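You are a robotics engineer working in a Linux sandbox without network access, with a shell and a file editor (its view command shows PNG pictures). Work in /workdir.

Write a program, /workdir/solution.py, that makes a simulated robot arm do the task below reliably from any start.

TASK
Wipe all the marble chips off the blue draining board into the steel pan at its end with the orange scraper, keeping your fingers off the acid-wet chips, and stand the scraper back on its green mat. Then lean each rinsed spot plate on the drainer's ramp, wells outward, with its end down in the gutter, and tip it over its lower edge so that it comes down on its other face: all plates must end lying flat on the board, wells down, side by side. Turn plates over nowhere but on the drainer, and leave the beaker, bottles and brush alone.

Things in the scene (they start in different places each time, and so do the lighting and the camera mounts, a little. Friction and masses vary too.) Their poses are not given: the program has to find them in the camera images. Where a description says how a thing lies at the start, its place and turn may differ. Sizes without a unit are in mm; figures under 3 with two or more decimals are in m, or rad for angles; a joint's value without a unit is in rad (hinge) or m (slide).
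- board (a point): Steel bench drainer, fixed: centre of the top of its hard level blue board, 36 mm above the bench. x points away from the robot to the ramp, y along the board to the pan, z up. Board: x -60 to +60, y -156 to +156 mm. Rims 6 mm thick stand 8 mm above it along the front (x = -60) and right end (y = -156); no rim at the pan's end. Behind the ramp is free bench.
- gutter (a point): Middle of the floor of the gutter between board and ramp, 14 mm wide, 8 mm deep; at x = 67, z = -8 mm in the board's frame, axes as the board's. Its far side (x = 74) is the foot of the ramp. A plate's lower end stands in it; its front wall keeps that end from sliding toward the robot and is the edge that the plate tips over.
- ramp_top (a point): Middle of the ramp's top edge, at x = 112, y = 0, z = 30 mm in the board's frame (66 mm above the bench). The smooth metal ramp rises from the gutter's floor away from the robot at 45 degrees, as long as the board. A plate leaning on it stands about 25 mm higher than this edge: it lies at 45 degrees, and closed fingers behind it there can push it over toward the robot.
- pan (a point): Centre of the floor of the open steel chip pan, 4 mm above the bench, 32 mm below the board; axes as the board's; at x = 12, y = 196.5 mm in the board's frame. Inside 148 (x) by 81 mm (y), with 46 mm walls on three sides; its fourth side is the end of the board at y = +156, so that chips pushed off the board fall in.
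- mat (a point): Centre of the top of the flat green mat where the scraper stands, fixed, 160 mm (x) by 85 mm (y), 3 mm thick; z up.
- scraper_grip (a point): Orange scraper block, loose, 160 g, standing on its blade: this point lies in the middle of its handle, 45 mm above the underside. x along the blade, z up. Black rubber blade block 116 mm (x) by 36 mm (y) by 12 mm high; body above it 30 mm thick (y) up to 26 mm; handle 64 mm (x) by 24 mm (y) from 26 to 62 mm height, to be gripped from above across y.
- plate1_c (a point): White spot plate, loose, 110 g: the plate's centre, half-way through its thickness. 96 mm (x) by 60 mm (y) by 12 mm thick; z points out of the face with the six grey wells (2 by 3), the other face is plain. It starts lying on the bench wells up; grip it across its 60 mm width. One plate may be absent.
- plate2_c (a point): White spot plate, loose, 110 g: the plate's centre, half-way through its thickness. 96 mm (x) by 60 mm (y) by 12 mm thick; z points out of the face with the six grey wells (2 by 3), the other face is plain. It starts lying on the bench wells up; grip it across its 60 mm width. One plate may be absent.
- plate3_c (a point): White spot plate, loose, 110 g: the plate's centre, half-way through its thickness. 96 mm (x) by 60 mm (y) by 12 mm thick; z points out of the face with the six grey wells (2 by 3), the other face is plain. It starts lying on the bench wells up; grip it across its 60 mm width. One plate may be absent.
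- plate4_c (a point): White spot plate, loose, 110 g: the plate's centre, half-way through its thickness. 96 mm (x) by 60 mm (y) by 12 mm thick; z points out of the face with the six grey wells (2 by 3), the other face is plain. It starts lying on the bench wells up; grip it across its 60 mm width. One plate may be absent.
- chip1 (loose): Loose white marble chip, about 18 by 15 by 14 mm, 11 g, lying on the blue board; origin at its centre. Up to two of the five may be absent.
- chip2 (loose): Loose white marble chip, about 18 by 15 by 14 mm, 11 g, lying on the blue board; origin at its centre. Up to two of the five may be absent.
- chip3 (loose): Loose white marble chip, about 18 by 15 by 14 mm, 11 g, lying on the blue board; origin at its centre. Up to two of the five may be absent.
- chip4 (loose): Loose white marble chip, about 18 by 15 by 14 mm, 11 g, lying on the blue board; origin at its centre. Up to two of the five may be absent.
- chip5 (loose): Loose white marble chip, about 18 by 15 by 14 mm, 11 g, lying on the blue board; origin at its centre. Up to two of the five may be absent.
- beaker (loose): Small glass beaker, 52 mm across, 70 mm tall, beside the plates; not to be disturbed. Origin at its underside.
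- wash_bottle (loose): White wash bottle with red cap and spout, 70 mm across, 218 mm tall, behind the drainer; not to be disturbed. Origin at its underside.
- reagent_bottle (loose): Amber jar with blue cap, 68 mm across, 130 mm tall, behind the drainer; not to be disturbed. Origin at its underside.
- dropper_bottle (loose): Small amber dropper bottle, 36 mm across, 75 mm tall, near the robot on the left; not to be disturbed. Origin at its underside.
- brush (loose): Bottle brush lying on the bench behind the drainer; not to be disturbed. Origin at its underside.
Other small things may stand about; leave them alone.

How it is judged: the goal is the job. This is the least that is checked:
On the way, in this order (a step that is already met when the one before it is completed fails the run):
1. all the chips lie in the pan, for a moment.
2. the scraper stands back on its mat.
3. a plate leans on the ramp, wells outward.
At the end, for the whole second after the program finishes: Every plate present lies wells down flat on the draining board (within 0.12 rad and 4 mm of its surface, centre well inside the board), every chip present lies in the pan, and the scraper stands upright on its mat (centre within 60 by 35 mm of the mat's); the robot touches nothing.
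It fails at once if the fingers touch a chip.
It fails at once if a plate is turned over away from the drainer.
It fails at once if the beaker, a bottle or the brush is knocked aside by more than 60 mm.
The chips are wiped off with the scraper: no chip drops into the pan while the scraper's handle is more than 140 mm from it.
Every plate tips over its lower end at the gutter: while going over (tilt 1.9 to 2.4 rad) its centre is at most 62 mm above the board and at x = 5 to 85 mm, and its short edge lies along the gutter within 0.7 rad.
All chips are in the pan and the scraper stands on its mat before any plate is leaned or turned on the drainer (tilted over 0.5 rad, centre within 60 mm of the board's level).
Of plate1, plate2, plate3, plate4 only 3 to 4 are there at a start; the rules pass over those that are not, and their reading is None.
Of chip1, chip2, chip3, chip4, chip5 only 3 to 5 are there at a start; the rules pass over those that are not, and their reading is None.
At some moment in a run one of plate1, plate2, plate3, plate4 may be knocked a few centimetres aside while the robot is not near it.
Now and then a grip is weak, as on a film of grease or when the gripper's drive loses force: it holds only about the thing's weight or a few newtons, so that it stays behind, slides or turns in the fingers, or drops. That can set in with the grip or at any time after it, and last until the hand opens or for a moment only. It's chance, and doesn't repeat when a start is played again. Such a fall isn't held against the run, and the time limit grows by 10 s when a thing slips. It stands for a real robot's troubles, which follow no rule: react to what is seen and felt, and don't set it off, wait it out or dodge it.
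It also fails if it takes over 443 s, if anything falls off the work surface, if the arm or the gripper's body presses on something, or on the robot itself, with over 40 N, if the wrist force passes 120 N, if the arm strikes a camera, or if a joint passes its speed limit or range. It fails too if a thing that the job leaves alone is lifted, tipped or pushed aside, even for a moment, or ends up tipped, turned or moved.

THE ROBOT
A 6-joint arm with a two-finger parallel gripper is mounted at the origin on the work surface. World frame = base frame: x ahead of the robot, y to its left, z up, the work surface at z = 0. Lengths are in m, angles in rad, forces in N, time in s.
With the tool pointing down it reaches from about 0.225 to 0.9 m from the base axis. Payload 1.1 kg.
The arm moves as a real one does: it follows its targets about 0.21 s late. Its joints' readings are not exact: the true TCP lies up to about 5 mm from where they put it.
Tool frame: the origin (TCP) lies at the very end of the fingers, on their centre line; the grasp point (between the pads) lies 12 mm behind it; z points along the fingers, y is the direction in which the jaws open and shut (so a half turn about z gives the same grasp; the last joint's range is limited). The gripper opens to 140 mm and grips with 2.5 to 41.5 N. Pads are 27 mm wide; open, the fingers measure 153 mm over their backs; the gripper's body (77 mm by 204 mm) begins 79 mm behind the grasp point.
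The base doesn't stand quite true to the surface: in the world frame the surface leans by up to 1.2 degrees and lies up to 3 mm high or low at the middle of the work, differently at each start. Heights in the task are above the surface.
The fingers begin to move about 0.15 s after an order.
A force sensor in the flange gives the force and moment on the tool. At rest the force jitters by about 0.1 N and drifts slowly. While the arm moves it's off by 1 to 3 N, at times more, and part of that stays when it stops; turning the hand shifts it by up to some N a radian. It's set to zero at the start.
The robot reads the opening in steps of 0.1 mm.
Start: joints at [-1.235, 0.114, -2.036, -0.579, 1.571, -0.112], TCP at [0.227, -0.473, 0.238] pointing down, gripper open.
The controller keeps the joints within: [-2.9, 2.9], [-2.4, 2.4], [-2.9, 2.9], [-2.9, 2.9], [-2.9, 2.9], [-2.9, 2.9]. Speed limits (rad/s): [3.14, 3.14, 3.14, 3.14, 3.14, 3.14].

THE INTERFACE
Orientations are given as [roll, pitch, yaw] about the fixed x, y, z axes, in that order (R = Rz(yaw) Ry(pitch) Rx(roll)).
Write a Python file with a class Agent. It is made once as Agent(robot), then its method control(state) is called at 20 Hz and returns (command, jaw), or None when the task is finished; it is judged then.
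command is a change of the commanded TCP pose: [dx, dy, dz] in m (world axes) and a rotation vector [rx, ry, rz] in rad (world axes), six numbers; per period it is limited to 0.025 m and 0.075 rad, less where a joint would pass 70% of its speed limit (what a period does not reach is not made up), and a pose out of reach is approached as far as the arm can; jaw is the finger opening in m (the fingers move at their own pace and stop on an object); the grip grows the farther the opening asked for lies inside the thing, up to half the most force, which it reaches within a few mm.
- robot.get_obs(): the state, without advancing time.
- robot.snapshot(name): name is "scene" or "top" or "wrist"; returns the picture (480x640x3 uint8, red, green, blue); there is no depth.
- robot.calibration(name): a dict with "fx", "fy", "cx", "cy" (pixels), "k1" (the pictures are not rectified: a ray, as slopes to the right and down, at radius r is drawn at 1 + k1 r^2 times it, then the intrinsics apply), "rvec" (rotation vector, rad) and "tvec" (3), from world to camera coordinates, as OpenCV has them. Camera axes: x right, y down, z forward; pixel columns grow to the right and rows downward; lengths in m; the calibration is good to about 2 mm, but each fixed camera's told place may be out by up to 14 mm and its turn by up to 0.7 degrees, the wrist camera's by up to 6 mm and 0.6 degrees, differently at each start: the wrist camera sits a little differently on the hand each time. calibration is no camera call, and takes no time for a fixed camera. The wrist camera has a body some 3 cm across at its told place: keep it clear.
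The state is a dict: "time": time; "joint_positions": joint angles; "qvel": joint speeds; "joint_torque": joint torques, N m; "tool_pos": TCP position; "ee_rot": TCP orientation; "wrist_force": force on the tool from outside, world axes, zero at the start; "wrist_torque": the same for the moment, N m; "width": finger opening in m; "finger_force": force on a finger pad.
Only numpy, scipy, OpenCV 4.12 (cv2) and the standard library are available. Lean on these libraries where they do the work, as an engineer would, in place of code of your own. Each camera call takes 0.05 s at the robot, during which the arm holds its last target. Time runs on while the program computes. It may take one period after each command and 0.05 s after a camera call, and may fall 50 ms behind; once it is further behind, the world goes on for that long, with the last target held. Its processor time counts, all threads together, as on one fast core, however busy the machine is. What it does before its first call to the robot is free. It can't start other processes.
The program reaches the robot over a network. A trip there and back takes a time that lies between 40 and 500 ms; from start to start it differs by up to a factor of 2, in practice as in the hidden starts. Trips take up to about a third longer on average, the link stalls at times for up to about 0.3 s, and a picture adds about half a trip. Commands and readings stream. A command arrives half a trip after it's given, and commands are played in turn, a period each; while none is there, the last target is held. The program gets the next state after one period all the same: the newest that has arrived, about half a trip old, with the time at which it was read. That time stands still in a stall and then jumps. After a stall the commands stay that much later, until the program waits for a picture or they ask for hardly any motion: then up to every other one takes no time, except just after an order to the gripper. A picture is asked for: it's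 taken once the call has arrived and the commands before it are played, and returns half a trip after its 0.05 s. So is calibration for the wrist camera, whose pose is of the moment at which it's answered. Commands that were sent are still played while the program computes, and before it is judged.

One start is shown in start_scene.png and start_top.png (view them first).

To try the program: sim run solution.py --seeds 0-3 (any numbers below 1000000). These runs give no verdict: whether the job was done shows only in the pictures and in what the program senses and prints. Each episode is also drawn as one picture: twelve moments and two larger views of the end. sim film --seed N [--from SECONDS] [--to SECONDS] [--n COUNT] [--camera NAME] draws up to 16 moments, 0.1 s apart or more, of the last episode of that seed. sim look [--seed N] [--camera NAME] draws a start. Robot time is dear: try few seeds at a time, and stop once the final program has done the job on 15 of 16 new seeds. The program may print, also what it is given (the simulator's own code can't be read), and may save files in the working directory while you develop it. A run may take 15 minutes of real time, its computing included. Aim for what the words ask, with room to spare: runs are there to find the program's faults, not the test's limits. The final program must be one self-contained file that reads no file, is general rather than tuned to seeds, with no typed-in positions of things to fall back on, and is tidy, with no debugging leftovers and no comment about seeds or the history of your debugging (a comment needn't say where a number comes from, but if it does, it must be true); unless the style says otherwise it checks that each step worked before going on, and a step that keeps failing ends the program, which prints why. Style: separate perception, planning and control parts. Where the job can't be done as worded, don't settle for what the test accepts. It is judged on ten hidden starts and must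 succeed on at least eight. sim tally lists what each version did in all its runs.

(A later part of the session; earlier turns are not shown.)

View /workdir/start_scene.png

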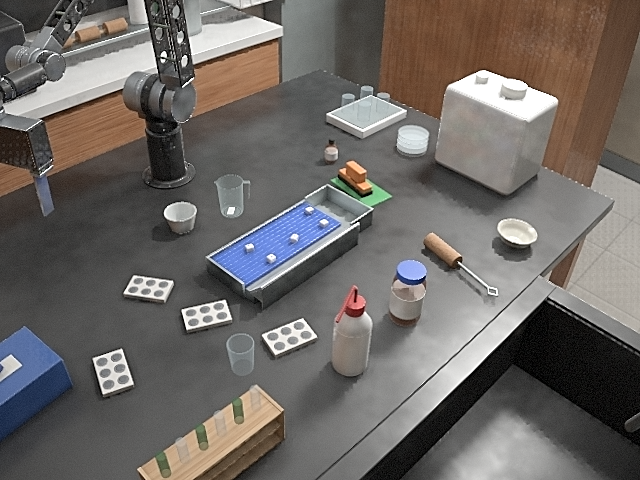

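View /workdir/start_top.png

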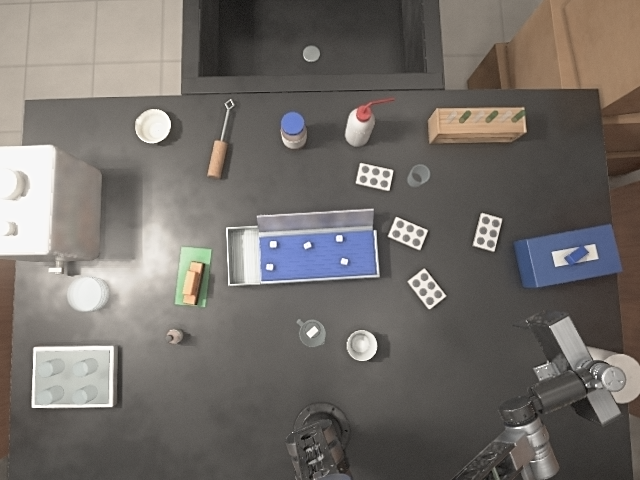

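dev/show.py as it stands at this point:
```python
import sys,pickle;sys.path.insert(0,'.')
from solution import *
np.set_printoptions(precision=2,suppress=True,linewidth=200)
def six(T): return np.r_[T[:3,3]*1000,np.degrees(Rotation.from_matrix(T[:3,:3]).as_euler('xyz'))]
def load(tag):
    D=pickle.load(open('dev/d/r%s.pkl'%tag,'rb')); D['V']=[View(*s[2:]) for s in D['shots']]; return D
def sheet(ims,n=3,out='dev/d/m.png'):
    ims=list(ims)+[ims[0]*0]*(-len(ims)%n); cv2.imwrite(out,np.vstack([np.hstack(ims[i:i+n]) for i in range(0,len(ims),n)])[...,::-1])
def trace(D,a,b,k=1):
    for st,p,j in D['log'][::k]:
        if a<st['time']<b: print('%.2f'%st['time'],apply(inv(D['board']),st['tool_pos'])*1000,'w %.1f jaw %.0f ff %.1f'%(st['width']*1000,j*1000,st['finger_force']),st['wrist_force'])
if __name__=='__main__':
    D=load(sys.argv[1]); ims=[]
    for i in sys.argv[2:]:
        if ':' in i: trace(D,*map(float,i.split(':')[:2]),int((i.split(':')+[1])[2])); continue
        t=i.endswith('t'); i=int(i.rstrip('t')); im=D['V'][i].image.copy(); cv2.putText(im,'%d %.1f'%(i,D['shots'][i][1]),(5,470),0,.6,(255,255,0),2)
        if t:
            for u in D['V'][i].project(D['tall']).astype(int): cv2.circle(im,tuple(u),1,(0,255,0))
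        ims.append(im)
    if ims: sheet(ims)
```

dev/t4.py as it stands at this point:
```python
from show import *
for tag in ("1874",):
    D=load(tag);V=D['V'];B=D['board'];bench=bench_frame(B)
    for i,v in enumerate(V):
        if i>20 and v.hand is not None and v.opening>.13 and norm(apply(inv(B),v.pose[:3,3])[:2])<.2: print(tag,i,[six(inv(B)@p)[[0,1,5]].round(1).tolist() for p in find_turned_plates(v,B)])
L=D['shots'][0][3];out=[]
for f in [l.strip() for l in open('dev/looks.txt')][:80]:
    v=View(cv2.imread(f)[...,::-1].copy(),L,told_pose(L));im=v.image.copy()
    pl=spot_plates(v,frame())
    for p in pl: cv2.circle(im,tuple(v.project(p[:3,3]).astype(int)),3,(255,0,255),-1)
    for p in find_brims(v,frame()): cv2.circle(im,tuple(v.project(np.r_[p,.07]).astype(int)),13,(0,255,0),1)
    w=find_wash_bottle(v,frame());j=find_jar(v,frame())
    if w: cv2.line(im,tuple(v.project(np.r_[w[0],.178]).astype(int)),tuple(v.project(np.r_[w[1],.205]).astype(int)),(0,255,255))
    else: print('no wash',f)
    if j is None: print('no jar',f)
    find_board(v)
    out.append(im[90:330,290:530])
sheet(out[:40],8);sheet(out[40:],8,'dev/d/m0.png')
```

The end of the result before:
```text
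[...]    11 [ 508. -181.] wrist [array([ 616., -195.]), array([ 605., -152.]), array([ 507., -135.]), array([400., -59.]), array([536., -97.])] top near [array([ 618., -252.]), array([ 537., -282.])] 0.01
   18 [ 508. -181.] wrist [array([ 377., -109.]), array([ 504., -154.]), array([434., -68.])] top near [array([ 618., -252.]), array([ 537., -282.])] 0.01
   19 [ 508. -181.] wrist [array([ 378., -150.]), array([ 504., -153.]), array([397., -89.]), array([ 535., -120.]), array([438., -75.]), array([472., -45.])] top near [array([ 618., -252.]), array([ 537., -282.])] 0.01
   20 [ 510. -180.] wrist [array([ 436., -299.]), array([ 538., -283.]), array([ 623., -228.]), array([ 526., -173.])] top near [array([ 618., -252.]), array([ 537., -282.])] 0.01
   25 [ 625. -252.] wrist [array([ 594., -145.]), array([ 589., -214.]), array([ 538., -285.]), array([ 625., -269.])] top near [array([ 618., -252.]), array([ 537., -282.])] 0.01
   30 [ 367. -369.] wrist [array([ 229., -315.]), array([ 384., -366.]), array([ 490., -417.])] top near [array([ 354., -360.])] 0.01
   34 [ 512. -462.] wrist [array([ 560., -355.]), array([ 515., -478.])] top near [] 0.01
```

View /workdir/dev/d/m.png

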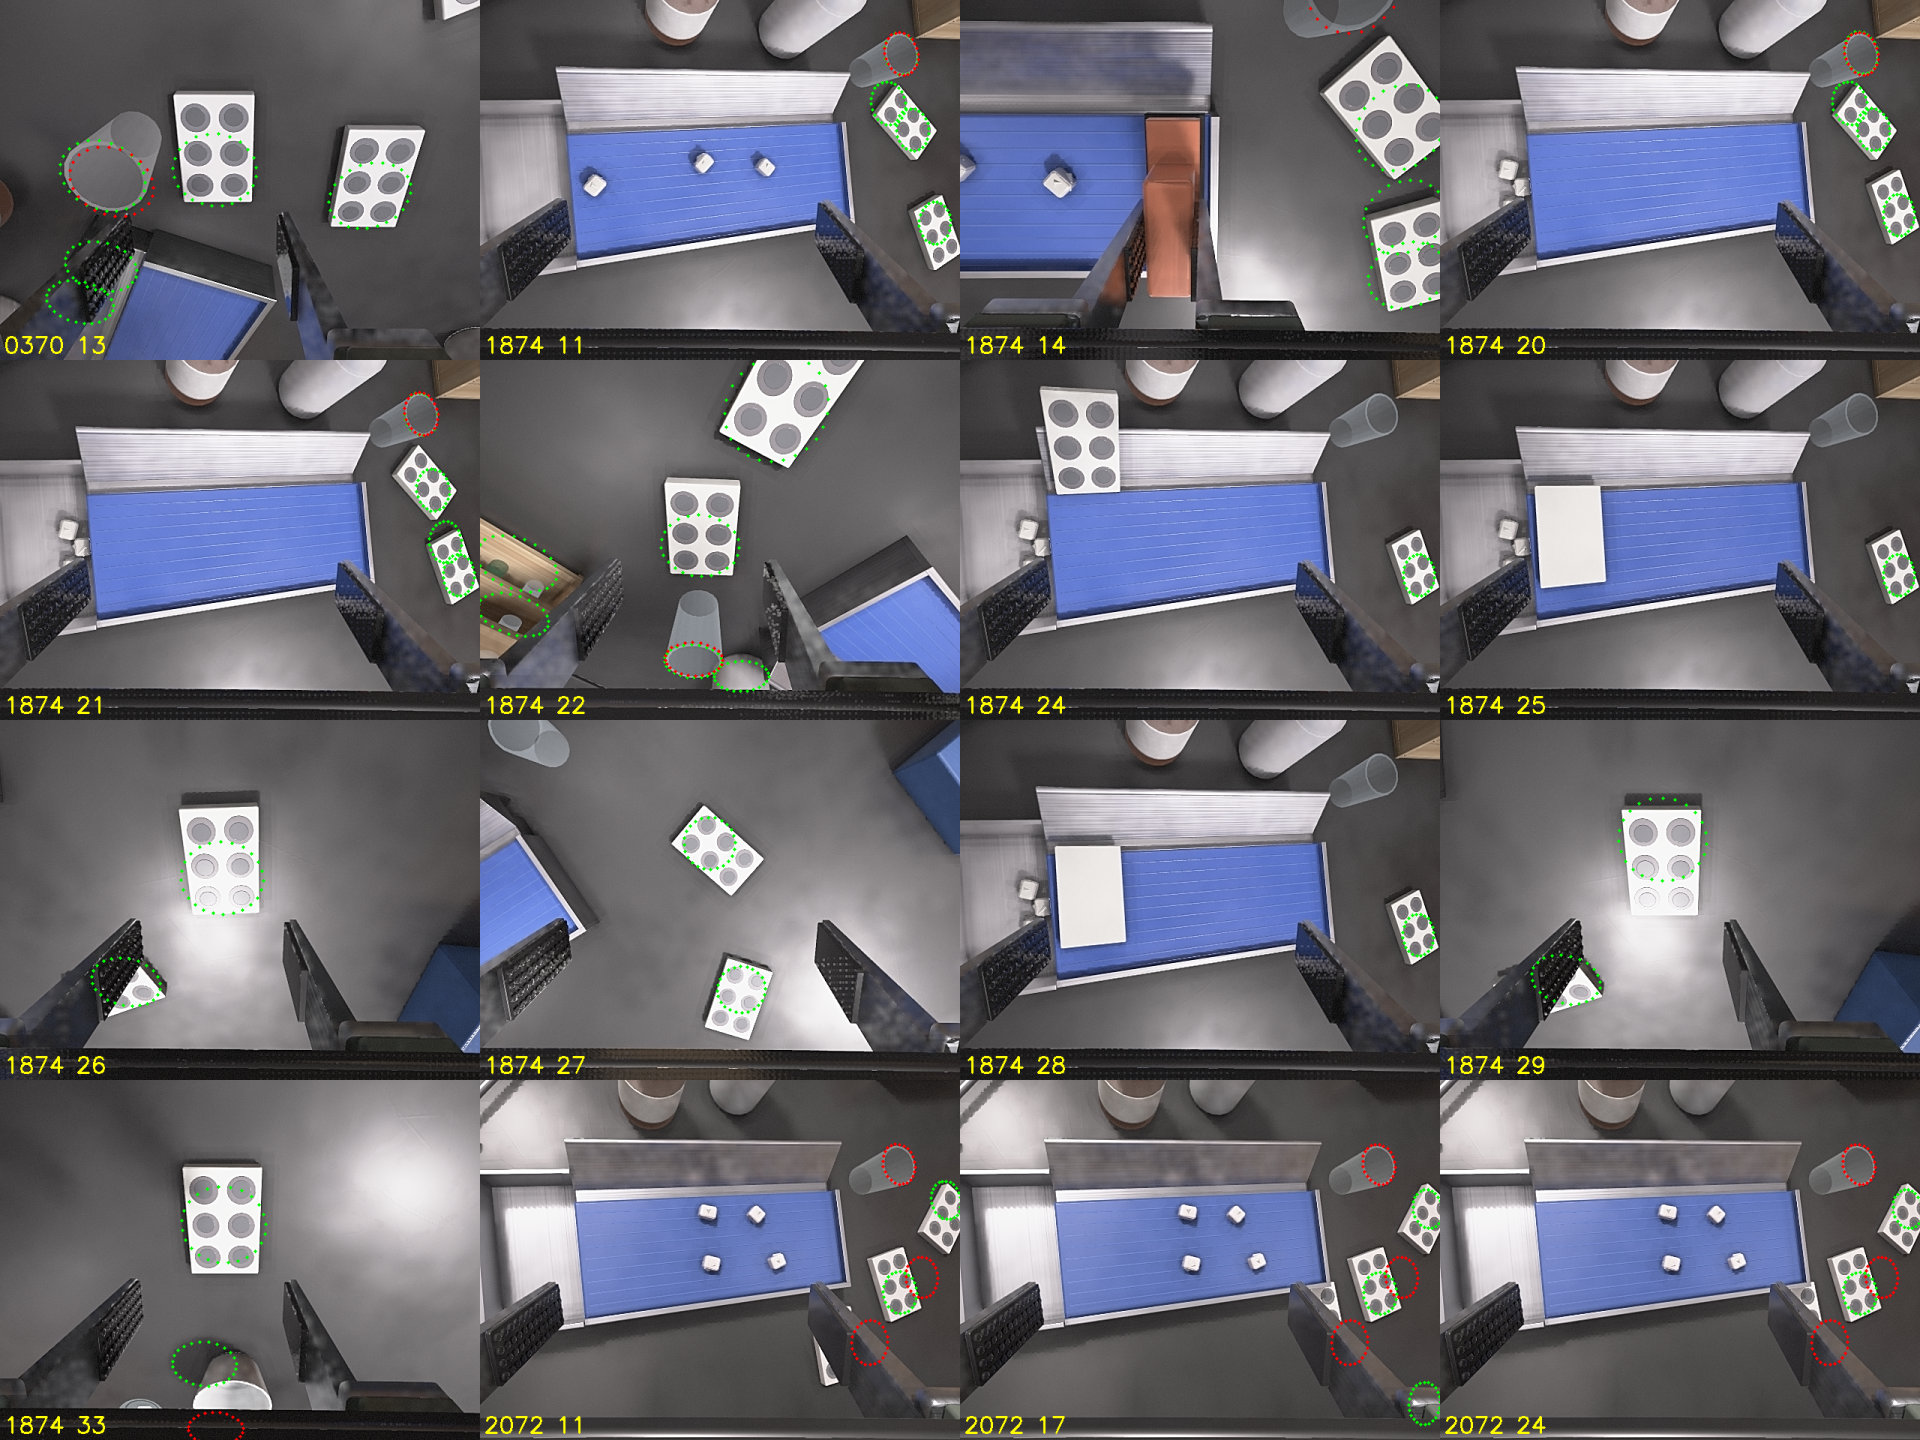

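```bash
cd /workdir; cat > dev/t7.py <<'E'
from show import *
D=load('1874');L=D['shots'][0][3];out=[]
for k,f in enumerate([l.strip() for l in open('dev/looks.txt')][:80]):
    v=View(cv2.imread(f)[...,::-1].copy(),L,told_pose(L));im=v.image.copy()
    B=find_board(v); bench=frame()
    pl=[p for p in spot_plates(v,bench)]
    tall=np.vstack([bottle_points(find_wash_bottle(v,bench),find_jar(v,bench)),find_clutter(v,bench,B)])
    n=[]
    for a in find_brims(v,bench):
        c=np.r_[a,0.006]; l=apply(inv(B),c)
        if (-0.07<l[0]<0.13 and abs(l[1])<0.17) or norm(tall-c,axis=1).min()<BEAKER_RADIUS: continue
        g=min(gap(c[None],p,[PLATE],1.0) for p in pl)
        if g<0.2:
            n.append(round(g*1000))
            cv2.circle(im,tuple(v.project(np.r_[a,.07]).astype(int)),13,(0,255,0) if g>0.014 else (255,0,0),1)
    print(k,sorted(n),end='; ')
    if sum(x>14 for x in n)!=1 or any(8<x<40 for x in n):
        im=cv2.resize(im[110:350,310:550],(320,320)); cv2.putText(im,'%d %s'%(k,sorted(n)),(5,310),0,.5,(255,255,0),1); out.append(im)
sheet(out[:30],6)
E
python dev/t7.py
```

View /workdir/dev/d/m.png

```text
0 [-6, 64, 140]; 1 [91, 120, 179]; 2 [69, 164, 182, 199]; 3 [-6, 75, 191]; 4 [129, 182]; 5 [134, 135, 139]; 6 [57]; 7 [-6, 61]; 8 [-4, 68, 155]; 9 [-6, 76, 115, 145]; 10 [61]; 11 [-6, 114, 135, 179]; 12 [83]; 13 [80, 145, 179]; 14 [139, 179, 192]; 15 [52, 148]; 16 [-6, -1, 123]; 17 [79, 196]; 18 [-6, 117]; 19 [135, 198]; 20 [57]; 21 [51, 140]; 22 [103, 147]; 23 [56]; 24 [-6, 67, 148]; 25 [54, 156]; 26 [56]; 27 [88, 188]; 28 [103, 185]; 29 [-6, -6, 171]; 30 [90, 169]; 31 [57, 167]; 32 [-6, -6, 71, 174]; 33 [132]; 34 [63]; 35 [-5, 58]; 36 [64]; 37 [76, 139, 166]; 38 [100]; 39 [88, 195]; 40 [111]; 41 [70]; 42 [61, 179]; 43 [-6, 62, 156]; 44 [59, 148, 191]; 45 [55, 179]; 46 [-4, 127, 193]; 47 [55, 195]; 48 [64]; 49 [-6, 76, 194, 196]; 50 [42, 119, 143]; 51 [56]; 52 [54, 137, 182]; 53 [125]; 54 [158]; 55 [67, 189]; 56 [-6, -6, 80, 140, 150]; 57 [61, 136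, 179]; 58 [93, 121]; 59 [125, 162]; 60 [97]; 61 [94, 125, 190]; 62 [38]; 63 [31, 146, 154]; 64 [71, 188]; 65 [134, 166, 175]; 66 [97]; 67 [79, 171]; 68 [63, 146]; 69 [-1, 60, 134]; 70 [76, 162]; 71 [145]; 72 [-6, 53, 196]; 73 [50, 172]; 74 [56]; 75 [58]; 76 [50, 196]; 77 [81]; 78 [-6, 139, 185]; 79 [90, 118, 125, 160];
```

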